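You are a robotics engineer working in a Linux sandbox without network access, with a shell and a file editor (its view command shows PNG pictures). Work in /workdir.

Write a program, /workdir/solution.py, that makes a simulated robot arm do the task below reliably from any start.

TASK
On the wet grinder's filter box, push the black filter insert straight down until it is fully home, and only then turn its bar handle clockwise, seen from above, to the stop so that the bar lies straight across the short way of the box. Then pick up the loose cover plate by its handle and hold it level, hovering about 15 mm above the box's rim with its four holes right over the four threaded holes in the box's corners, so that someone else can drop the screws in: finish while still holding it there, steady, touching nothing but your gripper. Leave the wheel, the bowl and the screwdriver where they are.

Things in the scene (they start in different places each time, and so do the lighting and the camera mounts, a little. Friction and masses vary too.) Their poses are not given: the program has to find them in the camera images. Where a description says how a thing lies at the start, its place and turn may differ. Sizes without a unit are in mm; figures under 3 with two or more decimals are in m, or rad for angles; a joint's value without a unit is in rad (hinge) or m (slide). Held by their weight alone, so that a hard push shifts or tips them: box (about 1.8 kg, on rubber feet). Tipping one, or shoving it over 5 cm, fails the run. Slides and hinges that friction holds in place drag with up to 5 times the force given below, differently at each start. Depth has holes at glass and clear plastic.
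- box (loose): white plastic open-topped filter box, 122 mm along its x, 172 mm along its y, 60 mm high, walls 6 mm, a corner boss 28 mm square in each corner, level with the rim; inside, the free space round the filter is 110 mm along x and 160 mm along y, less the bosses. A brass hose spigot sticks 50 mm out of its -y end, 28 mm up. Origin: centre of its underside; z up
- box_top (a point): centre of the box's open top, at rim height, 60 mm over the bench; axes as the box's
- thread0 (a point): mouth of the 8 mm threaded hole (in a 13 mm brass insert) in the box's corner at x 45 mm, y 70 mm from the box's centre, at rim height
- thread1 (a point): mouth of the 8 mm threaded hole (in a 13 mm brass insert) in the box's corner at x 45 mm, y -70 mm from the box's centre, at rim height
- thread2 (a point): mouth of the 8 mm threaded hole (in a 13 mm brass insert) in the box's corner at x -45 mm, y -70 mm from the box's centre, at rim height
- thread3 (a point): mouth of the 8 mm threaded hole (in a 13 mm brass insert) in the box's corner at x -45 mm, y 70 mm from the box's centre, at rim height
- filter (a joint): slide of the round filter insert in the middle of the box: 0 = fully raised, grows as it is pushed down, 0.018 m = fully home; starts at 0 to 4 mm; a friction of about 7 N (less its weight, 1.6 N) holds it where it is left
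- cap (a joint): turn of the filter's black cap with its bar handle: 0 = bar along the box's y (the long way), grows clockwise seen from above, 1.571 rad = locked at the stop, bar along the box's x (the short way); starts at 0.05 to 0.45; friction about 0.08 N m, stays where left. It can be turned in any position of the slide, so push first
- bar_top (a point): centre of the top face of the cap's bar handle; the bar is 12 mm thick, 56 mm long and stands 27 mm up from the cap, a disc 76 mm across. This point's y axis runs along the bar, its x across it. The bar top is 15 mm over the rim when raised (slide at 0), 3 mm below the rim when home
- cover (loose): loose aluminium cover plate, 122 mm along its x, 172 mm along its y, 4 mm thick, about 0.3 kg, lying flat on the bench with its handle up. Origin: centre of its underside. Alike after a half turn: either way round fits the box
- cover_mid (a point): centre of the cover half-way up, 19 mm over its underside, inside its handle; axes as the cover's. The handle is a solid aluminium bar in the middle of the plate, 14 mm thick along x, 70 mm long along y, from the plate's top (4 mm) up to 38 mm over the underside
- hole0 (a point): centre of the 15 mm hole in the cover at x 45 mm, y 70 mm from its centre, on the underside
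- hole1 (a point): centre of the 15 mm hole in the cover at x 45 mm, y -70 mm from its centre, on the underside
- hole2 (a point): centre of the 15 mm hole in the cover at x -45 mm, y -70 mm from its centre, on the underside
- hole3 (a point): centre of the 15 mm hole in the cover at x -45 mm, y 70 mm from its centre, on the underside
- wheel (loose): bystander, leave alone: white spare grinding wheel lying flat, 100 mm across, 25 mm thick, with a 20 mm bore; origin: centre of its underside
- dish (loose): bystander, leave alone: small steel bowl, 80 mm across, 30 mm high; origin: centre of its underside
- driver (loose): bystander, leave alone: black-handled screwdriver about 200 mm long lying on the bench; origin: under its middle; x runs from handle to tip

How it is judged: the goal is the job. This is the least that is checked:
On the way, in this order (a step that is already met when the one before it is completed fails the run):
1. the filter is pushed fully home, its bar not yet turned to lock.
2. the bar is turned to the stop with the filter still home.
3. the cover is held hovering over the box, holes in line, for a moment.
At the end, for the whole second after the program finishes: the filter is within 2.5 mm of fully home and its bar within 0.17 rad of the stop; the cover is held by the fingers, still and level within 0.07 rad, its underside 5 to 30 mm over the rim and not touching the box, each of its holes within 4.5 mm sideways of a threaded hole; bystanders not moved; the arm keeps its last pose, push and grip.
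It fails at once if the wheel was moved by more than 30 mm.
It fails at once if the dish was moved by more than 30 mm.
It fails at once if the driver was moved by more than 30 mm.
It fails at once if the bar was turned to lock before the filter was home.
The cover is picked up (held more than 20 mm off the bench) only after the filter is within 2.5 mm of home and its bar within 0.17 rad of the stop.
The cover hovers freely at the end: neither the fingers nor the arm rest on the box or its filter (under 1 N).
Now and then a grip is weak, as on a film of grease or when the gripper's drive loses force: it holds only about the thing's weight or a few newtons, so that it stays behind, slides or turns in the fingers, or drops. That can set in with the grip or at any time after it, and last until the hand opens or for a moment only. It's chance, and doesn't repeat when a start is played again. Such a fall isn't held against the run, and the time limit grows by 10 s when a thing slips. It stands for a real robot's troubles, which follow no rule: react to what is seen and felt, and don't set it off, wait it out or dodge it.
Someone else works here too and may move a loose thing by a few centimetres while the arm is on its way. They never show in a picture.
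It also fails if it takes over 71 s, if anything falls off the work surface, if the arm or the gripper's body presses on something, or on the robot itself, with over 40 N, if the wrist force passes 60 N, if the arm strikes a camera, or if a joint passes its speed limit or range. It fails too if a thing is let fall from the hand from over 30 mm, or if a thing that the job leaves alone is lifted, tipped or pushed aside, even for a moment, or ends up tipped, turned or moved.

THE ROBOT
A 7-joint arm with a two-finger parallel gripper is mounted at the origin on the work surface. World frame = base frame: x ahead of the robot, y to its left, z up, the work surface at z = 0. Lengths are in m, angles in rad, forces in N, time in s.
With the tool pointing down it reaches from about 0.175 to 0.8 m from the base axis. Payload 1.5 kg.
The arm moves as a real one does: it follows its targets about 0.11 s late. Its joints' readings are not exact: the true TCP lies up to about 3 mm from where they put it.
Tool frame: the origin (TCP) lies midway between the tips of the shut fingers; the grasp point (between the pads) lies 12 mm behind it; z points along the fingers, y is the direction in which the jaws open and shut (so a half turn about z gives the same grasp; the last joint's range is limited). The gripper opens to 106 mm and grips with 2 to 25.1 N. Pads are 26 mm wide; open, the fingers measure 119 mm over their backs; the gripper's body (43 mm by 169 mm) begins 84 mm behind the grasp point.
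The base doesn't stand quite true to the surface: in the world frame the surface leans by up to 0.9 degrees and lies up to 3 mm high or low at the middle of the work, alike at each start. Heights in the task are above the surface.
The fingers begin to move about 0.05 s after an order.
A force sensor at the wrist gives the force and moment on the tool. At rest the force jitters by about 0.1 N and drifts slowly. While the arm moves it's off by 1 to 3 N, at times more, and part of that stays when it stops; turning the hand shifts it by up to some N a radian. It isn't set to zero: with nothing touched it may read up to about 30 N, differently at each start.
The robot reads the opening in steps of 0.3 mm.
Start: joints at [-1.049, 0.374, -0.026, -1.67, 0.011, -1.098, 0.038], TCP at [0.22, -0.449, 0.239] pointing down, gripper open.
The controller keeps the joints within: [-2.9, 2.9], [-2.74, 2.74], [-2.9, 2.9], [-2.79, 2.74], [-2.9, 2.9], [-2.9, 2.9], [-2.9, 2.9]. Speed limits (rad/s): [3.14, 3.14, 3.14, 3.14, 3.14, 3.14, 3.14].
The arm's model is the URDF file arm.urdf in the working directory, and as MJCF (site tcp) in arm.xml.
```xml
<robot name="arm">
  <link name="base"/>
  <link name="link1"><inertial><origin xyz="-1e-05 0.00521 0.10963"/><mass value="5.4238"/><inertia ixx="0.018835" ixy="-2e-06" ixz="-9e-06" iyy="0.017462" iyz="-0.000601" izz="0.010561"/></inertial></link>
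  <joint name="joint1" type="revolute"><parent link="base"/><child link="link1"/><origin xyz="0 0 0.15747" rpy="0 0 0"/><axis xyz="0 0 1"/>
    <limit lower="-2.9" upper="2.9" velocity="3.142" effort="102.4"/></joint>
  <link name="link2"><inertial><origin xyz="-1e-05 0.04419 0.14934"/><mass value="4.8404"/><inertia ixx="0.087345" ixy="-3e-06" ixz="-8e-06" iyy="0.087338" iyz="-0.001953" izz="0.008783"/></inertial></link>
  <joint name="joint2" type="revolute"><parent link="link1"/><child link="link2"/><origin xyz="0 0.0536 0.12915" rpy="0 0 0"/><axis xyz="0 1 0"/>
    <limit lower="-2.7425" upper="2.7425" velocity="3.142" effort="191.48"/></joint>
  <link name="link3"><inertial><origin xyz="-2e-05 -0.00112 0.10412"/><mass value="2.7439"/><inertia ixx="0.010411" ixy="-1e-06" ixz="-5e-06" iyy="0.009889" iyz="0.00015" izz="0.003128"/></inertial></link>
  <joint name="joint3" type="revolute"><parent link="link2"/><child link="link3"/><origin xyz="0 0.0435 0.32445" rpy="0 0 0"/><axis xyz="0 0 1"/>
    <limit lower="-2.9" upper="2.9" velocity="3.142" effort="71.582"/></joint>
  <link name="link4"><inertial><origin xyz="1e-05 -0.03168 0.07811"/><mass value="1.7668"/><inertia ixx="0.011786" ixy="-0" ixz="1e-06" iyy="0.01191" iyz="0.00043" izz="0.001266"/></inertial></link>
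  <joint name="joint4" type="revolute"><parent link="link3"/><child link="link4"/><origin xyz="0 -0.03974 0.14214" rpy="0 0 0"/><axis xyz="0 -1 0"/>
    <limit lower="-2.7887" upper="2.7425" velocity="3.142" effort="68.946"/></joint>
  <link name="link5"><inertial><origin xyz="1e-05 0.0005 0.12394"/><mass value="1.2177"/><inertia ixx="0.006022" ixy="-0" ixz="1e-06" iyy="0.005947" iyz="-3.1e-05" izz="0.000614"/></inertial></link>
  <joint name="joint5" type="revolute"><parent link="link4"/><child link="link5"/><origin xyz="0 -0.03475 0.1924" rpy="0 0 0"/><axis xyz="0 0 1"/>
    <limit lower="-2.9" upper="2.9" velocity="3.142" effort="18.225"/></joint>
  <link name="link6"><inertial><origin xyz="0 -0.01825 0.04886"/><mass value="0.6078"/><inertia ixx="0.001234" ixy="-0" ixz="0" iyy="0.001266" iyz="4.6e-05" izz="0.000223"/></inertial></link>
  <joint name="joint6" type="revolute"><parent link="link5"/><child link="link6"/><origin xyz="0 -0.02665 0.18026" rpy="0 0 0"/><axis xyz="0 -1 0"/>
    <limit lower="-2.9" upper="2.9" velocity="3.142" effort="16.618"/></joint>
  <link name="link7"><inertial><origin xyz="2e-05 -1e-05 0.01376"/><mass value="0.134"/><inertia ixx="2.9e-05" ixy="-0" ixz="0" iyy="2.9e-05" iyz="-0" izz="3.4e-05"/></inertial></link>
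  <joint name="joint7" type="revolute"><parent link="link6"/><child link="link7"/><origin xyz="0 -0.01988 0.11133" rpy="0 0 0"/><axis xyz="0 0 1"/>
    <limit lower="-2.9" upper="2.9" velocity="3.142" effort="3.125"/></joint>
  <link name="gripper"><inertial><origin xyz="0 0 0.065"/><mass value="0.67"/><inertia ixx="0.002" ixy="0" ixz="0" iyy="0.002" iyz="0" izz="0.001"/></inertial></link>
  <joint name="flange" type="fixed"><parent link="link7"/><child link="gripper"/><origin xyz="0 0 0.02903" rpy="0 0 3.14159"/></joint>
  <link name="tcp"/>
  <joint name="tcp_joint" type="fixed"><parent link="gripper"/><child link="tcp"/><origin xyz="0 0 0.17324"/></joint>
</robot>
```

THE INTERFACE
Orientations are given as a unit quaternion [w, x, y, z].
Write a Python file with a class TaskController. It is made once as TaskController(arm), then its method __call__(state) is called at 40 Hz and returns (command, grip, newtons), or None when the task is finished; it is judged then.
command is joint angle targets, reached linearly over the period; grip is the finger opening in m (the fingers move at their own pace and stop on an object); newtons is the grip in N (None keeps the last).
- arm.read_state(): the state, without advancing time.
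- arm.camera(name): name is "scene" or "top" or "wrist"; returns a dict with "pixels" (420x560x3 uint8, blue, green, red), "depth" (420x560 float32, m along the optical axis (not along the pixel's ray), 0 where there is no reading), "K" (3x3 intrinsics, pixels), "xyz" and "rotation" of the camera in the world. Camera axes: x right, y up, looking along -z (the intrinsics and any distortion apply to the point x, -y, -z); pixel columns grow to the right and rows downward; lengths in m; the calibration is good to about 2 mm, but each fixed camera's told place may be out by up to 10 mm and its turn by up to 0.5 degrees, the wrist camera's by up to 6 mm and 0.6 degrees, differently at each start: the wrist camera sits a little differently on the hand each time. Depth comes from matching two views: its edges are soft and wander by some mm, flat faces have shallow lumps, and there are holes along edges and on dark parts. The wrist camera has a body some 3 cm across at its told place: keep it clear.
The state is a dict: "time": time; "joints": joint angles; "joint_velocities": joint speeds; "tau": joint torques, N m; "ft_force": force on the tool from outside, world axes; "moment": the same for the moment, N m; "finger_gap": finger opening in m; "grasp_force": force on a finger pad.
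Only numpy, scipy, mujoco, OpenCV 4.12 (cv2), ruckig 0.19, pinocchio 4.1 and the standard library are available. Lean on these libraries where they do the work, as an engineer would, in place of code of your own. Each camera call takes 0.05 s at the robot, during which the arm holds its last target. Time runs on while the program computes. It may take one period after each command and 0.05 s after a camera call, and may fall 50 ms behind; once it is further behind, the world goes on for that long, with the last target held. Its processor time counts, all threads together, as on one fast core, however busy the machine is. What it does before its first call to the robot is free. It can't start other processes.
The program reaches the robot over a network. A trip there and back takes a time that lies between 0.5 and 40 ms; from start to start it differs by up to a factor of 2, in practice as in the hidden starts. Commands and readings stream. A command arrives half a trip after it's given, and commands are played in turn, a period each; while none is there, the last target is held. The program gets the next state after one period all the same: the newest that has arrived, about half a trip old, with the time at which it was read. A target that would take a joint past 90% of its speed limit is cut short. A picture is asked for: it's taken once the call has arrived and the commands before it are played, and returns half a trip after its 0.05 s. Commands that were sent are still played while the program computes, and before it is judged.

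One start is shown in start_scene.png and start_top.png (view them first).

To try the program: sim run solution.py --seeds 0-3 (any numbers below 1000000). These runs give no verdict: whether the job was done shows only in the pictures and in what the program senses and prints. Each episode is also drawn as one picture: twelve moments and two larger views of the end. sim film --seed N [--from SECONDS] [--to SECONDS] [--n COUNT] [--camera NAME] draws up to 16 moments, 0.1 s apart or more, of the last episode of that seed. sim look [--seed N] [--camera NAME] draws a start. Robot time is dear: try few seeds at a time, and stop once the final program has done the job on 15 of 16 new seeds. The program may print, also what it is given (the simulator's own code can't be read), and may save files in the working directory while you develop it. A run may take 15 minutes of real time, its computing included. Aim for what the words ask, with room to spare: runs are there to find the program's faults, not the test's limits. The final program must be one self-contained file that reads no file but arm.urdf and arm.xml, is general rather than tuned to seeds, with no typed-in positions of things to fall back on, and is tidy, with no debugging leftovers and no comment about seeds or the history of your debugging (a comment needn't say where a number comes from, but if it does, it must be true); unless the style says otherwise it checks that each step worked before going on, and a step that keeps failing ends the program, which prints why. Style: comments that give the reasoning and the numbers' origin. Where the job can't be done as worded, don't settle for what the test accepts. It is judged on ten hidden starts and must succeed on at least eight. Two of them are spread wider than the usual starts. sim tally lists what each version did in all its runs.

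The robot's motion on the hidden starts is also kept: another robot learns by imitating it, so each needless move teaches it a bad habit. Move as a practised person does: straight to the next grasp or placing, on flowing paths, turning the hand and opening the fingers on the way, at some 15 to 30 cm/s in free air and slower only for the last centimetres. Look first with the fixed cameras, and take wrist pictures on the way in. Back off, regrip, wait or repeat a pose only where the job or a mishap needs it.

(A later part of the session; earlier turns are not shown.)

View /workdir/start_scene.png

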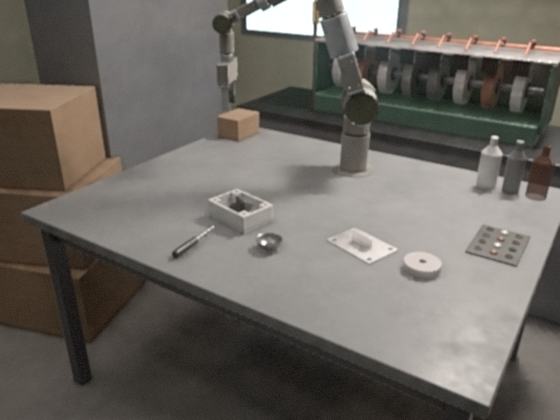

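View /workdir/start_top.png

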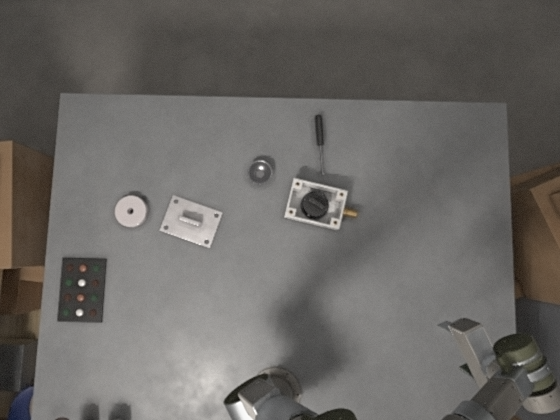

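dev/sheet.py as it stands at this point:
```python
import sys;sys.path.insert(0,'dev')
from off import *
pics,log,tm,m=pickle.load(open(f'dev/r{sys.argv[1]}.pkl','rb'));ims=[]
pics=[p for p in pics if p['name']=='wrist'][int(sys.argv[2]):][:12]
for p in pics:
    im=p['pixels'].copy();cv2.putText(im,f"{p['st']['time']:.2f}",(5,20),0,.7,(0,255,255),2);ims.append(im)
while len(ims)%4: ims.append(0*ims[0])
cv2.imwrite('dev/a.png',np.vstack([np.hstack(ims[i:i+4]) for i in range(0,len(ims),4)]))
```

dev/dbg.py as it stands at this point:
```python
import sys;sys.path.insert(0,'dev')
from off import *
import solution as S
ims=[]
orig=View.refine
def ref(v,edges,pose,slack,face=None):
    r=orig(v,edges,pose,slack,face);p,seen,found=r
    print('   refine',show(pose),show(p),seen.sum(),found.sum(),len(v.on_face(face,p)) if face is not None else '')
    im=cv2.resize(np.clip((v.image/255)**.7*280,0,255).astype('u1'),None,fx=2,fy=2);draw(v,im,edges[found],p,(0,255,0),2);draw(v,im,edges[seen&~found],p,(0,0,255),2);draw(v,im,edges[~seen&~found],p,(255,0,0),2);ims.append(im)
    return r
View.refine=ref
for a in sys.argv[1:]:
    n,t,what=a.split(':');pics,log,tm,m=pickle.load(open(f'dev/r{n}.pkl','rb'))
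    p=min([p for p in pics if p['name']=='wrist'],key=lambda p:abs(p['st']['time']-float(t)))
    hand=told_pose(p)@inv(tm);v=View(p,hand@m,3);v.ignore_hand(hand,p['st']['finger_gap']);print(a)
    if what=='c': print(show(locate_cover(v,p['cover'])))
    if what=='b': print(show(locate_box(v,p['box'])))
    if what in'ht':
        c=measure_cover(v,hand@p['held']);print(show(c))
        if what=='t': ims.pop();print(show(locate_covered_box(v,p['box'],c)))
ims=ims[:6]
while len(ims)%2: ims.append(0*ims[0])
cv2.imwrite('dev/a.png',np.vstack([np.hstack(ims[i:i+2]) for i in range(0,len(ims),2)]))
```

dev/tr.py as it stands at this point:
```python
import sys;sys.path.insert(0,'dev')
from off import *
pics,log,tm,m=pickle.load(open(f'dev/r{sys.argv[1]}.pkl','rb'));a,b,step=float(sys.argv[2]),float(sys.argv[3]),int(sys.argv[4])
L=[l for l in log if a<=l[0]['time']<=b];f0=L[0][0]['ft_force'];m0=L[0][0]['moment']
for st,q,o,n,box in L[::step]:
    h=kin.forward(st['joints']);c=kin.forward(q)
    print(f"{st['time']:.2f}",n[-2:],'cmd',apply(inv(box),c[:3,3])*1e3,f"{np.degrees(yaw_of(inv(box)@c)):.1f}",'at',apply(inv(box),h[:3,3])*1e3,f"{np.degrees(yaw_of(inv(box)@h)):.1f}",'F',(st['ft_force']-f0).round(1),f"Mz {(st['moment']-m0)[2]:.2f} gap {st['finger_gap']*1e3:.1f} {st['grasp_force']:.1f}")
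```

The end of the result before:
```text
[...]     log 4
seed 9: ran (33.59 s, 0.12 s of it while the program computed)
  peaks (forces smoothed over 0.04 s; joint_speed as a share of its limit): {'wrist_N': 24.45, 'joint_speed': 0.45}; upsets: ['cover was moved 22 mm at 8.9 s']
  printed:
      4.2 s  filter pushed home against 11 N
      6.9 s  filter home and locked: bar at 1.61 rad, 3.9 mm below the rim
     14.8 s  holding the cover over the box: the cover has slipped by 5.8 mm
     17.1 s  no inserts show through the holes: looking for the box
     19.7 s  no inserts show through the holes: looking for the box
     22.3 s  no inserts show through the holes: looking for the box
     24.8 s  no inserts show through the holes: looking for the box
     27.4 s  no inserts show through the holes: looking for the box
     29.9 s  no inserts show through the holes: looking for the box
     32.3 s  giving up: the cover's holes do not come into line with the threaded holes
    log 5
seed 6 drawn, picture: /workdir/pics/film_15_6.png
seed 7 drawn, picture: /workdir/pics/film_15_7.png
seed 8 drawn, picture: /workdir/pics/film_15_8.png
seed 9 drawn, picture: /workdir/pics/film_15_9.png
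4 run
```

```bash
cd /workdir; python3 dev/sheet.py 5 4; cp dev/a.png dev/b.png; python3 dev/dbg.py 5:17.1:t 5:18.3:b 5:19.7:t 5:14.8:h; python3 dev/tr.py 5 11 17.2 4 | cut -c1-200
```

View /workdir/dev/b.png

View /workdir/dev/a.png

```text
5:17.1:t
   refine [ 463.39 -262.69   75.67   14.21    0.96   -0.4 ] [ 463.35 -262.72   75.44   14.22    0.9    -0.44] 112 102 105
[ 463.35 -262.72   75.44   14.22    0.9    -0.44]
   refine [ 461.84 -261.35    0.21   13.38    0.74   -0.49] [ 462.63 -261.56    0.2    13.98    0.74   -0.49] 43 21 
None
5:18.3:b
   refine [ 462.58 -261.54   -0.45   13.97    0.51   -0.86] [ 462.64 -261.72   -0.01   14.16    0.6    -0.85] 90 88 42
[ 462.64 -261.72   -0.01   14.16    0.6    -0.85]
5:19.7:t
   refine [ 463.85 -263.29   75.66   14.15    0.66   -0.66] [ 463.86 -263.32   75.38   14.18    0.41   -0.82] 112 105 106
[ 463.86 -263.32   75.38   14.18    0.41   -0.82]
   refine [ 463.32 -261.54   -0.01   14.16    0.6    -0.85] [ 462.79 -261.19    0.     14.07    0.6    -0.85] 39 22 
None
5:14.8:h
   refine [ 464.13 -262.82   70.56   14.27    0.5    -0.37] [ 464.34 -262.77   70.34   14.34    0.44   -0.45] 117 106 109
[ 464.34 -262.77   70.34   14.34    0.44   -0.45]
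11.01 ['present_cover', 'until'] cmd [193.43 381.13  20.66] 21.4 at [193.23 380.7   36.34] 21.4 F [0. 0. 0.] Mz 0.00 gap 49.9 0.0
11.11 ['present_cover', 'until'] cmd [193.55 381.1   13.13] 21.4 at [193.4  380.84  26.37] 21.4 F [-0.1  0.6  0.9] Mz -0.02 gap 49.9 0.0
11.21 ['present_cover', 'until'] cmd [193.59 381.09  10.99] 21.4 at [193.23 380.89  17.02] 21.4 F [ 0.1 -0.1 -0.3] Mz 0.02 gap 49.9 0.0
11.31 ['present_cover', 'grip'] cmd [193.59 381.09  10.94] 21.4 at [192.86 380.95  11.5 ] 21.4 F [-0.2 -0.1 -0.1] Mz 0.02 gap 49.9 0.0
11.41 ['present_cover', 'grip'] cmd [193.59 381.09  10.94] 21.4 at [193.61 380.98  11.03] 21.4 F [0.1 0.  0.3] Mz 0.01 gap 37.8 0.0
11.51 ['present_cover', 'grip'] cmd [193.59 381.09  10.94] 21.4 at [193.66 380.99  10.98] 21.4 F [-0.  -0.1  0.4] Mz -0.00 gap 16.9 0.0
11.61 ['lift_cover', 'until'] cmd [193.58 381.1   11.78] 21.4 at [193.58 381.05  10.98] 21.4 F [-0.1 -0.4  0.7] Mz 0.02 gap 14.0 25.0
11.71 ['lift_cover', 'until'] cmd [193.52 381.17  17.56] 21.4 at [193.58 381.06  10.99] 21.4 F [-0.1 -0.4  0.4] Mz 0.03 gap 14.0 25.0
11.81 ['lift_cover', 'until'] cmd [193.38 381.32  31.1 ] 21.4 at [192.22 381.32  11.74] 21.4 F [ 0.1  0.3 -4.2] Mz 0.00 gap 14.0 25.0
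11.91 ['lift_cover', 'until'] cmd [193.17 381.54  50.5 ] 21.4 at [190.17 381.53  19.86] 21.4 F [-0.4  0.  -4. ] Mz 0.01 gap 14.0 25.0
12.01 ['lift_cover', 'until'] cmd [192.96 381.77  70.92] 21.4 at [191.15 381.45  37.18] 21.4 F [ 0.2 -0.5 -2.8] Mz -0.01 gap 14.0 25.0
12.11 ['lift_cover', 'until'] cmd [192.79 381.96  87.38] 21.4 at [192.02 381.85  58.02] 21.4 F [-0.4  1.  -3.9] Mz 0.00 gap 14.0 25.0
12.29 ['carry_cover', 'until'] cmd [-192.65 -381.97   96.29] -158.6 at [-193.   -382.1    90.04] -158.6 F [-0.3 -0.  -0.8] Mz -0.00 gap 14.0 22.1
12.39 ['carry_cover', 'until'] cmd [-191.41 -379.58   98.59] -158.1 at [-192.55 -382.22   93.5 ] -158.6 F [ 0.5  0.6 -3.4] Mz 0.00 gap 14.0 25.0
12.49 ['carry_cover', 'until'] cmd [-187.09 -371.     98.68] -156.6 at [-190.49 -382.03   96.02] -158.4 F [-0.8  0.2 -3.2] Mz -0.00 gap 14.0 25.0
12.59 ['carry_cover', 'until'] cmd [-179.19 -355.32   98.75] -153.8 at [-191.28 -378.58   98.86] -157.3 F [ 0.9  1.6 -2.9] Mz -0.00 gap 14.0 25.0
12.69 ['carry_cover', 'until'] cmd [-168.63 -334.36   98.83] -150.0 at [-184.87 -366.7    98.75] -155.2 F [ 0.1  1.  -3.3] Mz -0.02 gap 14.0 25.0
12.79 ['carry_cover', 'until'] cmd [-157.39 -312.04   98.92] -146.0 at [-176.03 -348.71   98.94] -152.1 F [-0.4  0.5 -4.5] Mz -0.01 gap 14.0 25.0
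12.89 ['carry_cover', 'until'] cmd [-146.14 -289.71   99.01] -142.0 at [-165.27 -326.25   99.37] -148.4 F [-0.6 -0.  -3.2] Mz -0.04 gap 14.0 25.0
12.99 ['carry_cover', 'until'] cmd [-134.89 -267.38   99.1 ] -138.0 at [-154.1 -303.8   99.6] -144.4 F [-0.3  0.  -2.5] Mz -0.03 gap 14.0 25.0
13.09 ['carry_cover', 'until'] cmd [-123.65 -245.06   99.19] -134.0 at [-142.95 -281.26   99.85] -140.5 F [-1.3  0.5 -3.4] Mz -0.05 gap 14.0 25.0
13.19 ['carry_cover', 'until'] cmd [-112.4  -222.73   99.28] -130.0 at [-131.73 -258.83  100.02] -136.5 F [-1.7 -1.  -2.5] Mz -0.07 gap 14.0 25.0
13.29 ['carry_cover', 'until'] cmd [-101.15 -200.4    99.37] -126.0 at [-120.53 -236.46  100.18] -132.4 F [-0.4 -0.2 -2.6] Mz -0.06 gap 14.0 25.0
13.39 ['carry_cover', 'until'] cmd [ -89.91 -178.07   99.46] -121.9 at [-109.3  -214.11  100.32] -128.5 F [-1.1 -0.3 -3.2] Mz -0.10 gap 14.0 25.0
13.49 ['carry_cover', 'until'] cmd [ -78.66 -155.75   99.55] -117.9 at [ -98.08 -191.81  100.44] -124.5 F [-1.1  0.5 -3.6] Mz -0.09 gap 14.0 25.0
13.59 ['carry_cover', 'until'] cmd [ -67.41 -133.42   99.64] -113.9 at [ -86.84 -169.5   100.54] -120.5 F [-0.9  0.3 -3.8] Mz -0.08 gap 14.0 25.0
13.69 ['carry_cover', 'until'] cmd [ -56.17 -111.09   99.73] -109.9 at [ -75.61 -147.09  100.64] -116.5 F [-1.1 -0.3 -3.3] Mz -0.12 gap 14.0 25.0
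13.79 ['carry_cover', 'until'] cmd [-44.92 -88.77  99.82] -105.9 at [ -64.31 -124.73  100.8 ] -112.4 F [-0.5 -0.2 -3.1] Mz -0.12 gap 14.0 25.0
13.89 ['carry_cover', 'until'] cmd [-33.67 -66.44  99.91] -101.9 at [ -52.03 -102.9   100.99] -108.4 F [-1.4 -0.5 -2.7] Mz -0.15 gap 14.0 25.0
13.99 ['carry_cover', 'until'] cmd [-22.45 -44.15  99.99] -97.9 at [-41.08 -80.49 101.19] -104.4 F [-1.2  0.3 -3.1] Mz -0.16 gap 14.0 25.0
14.09 ['carry_cover', 'until'] cmd [-12.17 -23.76 100.08] -94.2 at [-29.72 -58.19 101.2 ] -100.4 F [-2.   0.1 -2.9] Mz -0.15 gap 14.0 25.0
14.19 ['carry_cover', 'until'] cmd [-4.83 -9.19 99.3 ] -91.6 at [-18.57 -36.22 101.23] -96.6 F [-1.8 -0.6 -2.9] Mz -0.15 gap 14.0 25.0
14.29 ['carry_cover', 'until'] cmd [-1.08 -1.74 94.73] -90.3 at [ -8.8  -17.32 101.08] -93.5 F [-2.1 -1.5 -3.3] Mz -0.16 gap 14.0 25.0
14.39 ['carry_cover', 'until'] cmd [-0.19  0.02 88.85] -90.0 at [-2.55 -4.98 99.07] -91.4 F [-1.1 -1.6 -2.9] Mz -0.18 gap 14.0 25.0
14.49 ['carry_cover', 'until'] cmd [-0.18  0.05 85.45] -90.0 at [ 0.37 -0.27 93.58] -90.5 F [-1.9 -1.2 -3.5] Mz -0.19 gap 14.0 25.0
14.59 ['line_up', 'wait'] cmd [-0.18  0.05 85.17] -90.0 at [-0.56  0.99 88.46] -90.0 F [-0.9 -1.1 -3.3] Mz -0.19 gap 14.0 25.0
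14.69 ['line_up', 'wait'] cmd [-0.18  0.05 85.17] -90.0 at [-0.47  0.24 86.04] -89.9 F [-1.4 -0.7 -3.4] Mz -0.18 gap 14.0 25.0
14.79 ['set_down', 'until'] cmd [-0.18  0.05 85.17] -90.0 at [-0.49  0.49 85.87] -89.9 F [-1.3 -0.8 -3. ] Mz -0.19 gap 14.0 25.0
14.97 ['present_cover', 'set_down'] cmd [ 0.04 -0.04 84.82] -90.0 at [-0.51  0.07 85.57] -89.9 F [-1.4 -0.7 -3.1] Mz -0.17 gap 14.0 25.0
15.07 ['present_cover', 'set_down'] cmd [ 0.05 -0.02 81.75] -90.0 at [-0.47  0.02 85.27] -90.0 F [-1.4 -0.4 -3.1] Mz -0.19 gap 14.0 25.0
15.18 ['present_cover', 'set_down'] cmd [ 0.01  0.02 77.8 ] -90.0 at [ 0.26 -0.11 83.76] -90.1 F [-1.4 -0.5 -2.6] Mz -0.18 gap 14.0 25.0
15.28 ['present_cover', 'set_down'] cmd [-0.01  0.05 75.78] -90.0 at [-0.18  0.5  80.34] -90.1 F [-1.  -0.8 -3.2] Mz -0.17 gap 14.0 25.0
15.38 ['set_down', 'let_go'] cmd [-0.02  0.05 75.73] -90.0 at [ 0.33 -0.05 76.53] -90.1 F [-1.6 -0.6 -3.7] Mz -0.17 gap 14.0 25.0
15.47 ['set_down', 'let_go'] cmd [-0.02  0.05 75.73] -90.0 at [ 0.08  0.62 76.12] -90.1 F [-1.7 -1.   0.1] Mz -0.20 gap 17.4 0.0
15.57 ['set_down', 'let_go'] cmd [-0.02  0.05 75.73] -90.0 at [-0.04  0.5  75.94] -90.0 F [-1.6 -0.4  0.2] Mz -0.18 gap 36.2 0.0
15.76 ['present_cover', 'until'] cmd [ 0.06  0.05 74.9 ] -90.0 at [-0.15  0.36 75.88] -90.0 F [-1.5 -0.7  0.1] Mz -0.18 gap 49.6 0.0
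15.86 ['present_cover', 'until'] cmd [ 0.35  0.06 71.5 ] -90.0 at [-0.4   0.72 76.2 ] -90.0 F [-1.3 -0.9  0.7] Mz -0.17 gap 49.9 0.0
15.96 ['present_cover', 'until'] cmd [ 0.54  0.06 69.31] -90.0 at [-0.99 -0.11 74.28] -89.9 F [-1.2 -0.5  0.5] Mz -0.18 gap 49.9 0.0
16.06 ['present_cover', 'grip'] cmd [ 0.55  0.06 69.22] -90.0 at [ 0.32 -0.2  70.65] -90.0 F [-1.7 -0.8  0.3] Mz -0.18 gap 49.9 0.0
16.16 ['present_cover', 'grip'] cmd [ 0.55  0.06 69.22] -90.0 at [ 0.68 -0.14 69.26] -90.0 F [-1.6 -0.7  0.3] Mz -0.17 gap 37.8 0.0
16.26 ['present_cover', 'grip'] cmd [ 0.55  0.06 69.22] -90.0 at [ 0.38  0.03 69.34] -90.0 F [-1.4 -0.7  0.3] Mz -0.20 gap 16.9 0.0
16.36 ['lift_cover', 'until'] cmd [ 0.56  0.05 70.06] -90.0 at [ 0.45  0.04 69.33] -90.0 F [-1.2 -0.7  0.6] Mz -0.21 gap 14.0 25.0
16.46 ['lift_cover', 'until'] cmd [ 0.61 -0.   75.03] -90.0 at [ 0.45  0.03 69.34] -90.0 F [-1.2 -0.5  0.7] Mz -0.19 gap 14.0 25.0
16.56 ['lift_cover', 'until'] cmd [ 0.68 -0.08 81.98] -90.0 at [ 1.41 -1.07 69.84] -90.0 F [-0.8 -1.  -4. ] Mz -0.19 gap 14.0 25.0
16.74 ['carry_cover', 'until'] cmd [ 0.56 -0.09 85.69] -90.0 at [ 0.4  -0.26 81.06] -90.0 F [-0.9 -1.2 -2.2] Mz -0.17 gap 14.0 25.0
16.84 ['carry_cover', 'until'] cmd [ 0.15 -0.   85.26] -90.1 at [ 1.56 -1.02 83.21] -90.1 F [-2.  -0.2 -3.3] Mz -0.19 gap 14.0 25.0
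16.94 ['line_up', 'wait'] cmd [ 0.1   0.01 85.15] -90.1 at [ 1.2   0.7  85.33] -90.2 F [-1.4 -1.4 -3.3] Mz -0.18 gap 14.0 25.0
17.04 ['line_up', 'wait'] cmd [ 0.1   0.01 85.15] -90.1 at [-0.25 -0.31 85.74] -90.1 F [-1.4 -0.5 -3.2] Mz -0.21 gap 14.0 25.0
17.14 ['refind_box', 'until'] cmd [ 0.11  0.01 85.16] -90.1 at [ 0.31  0.09 85.48] -90.1 F [-1.6 -0.9 -3.2] Mz -0.18 gap 14.0 25.0
```

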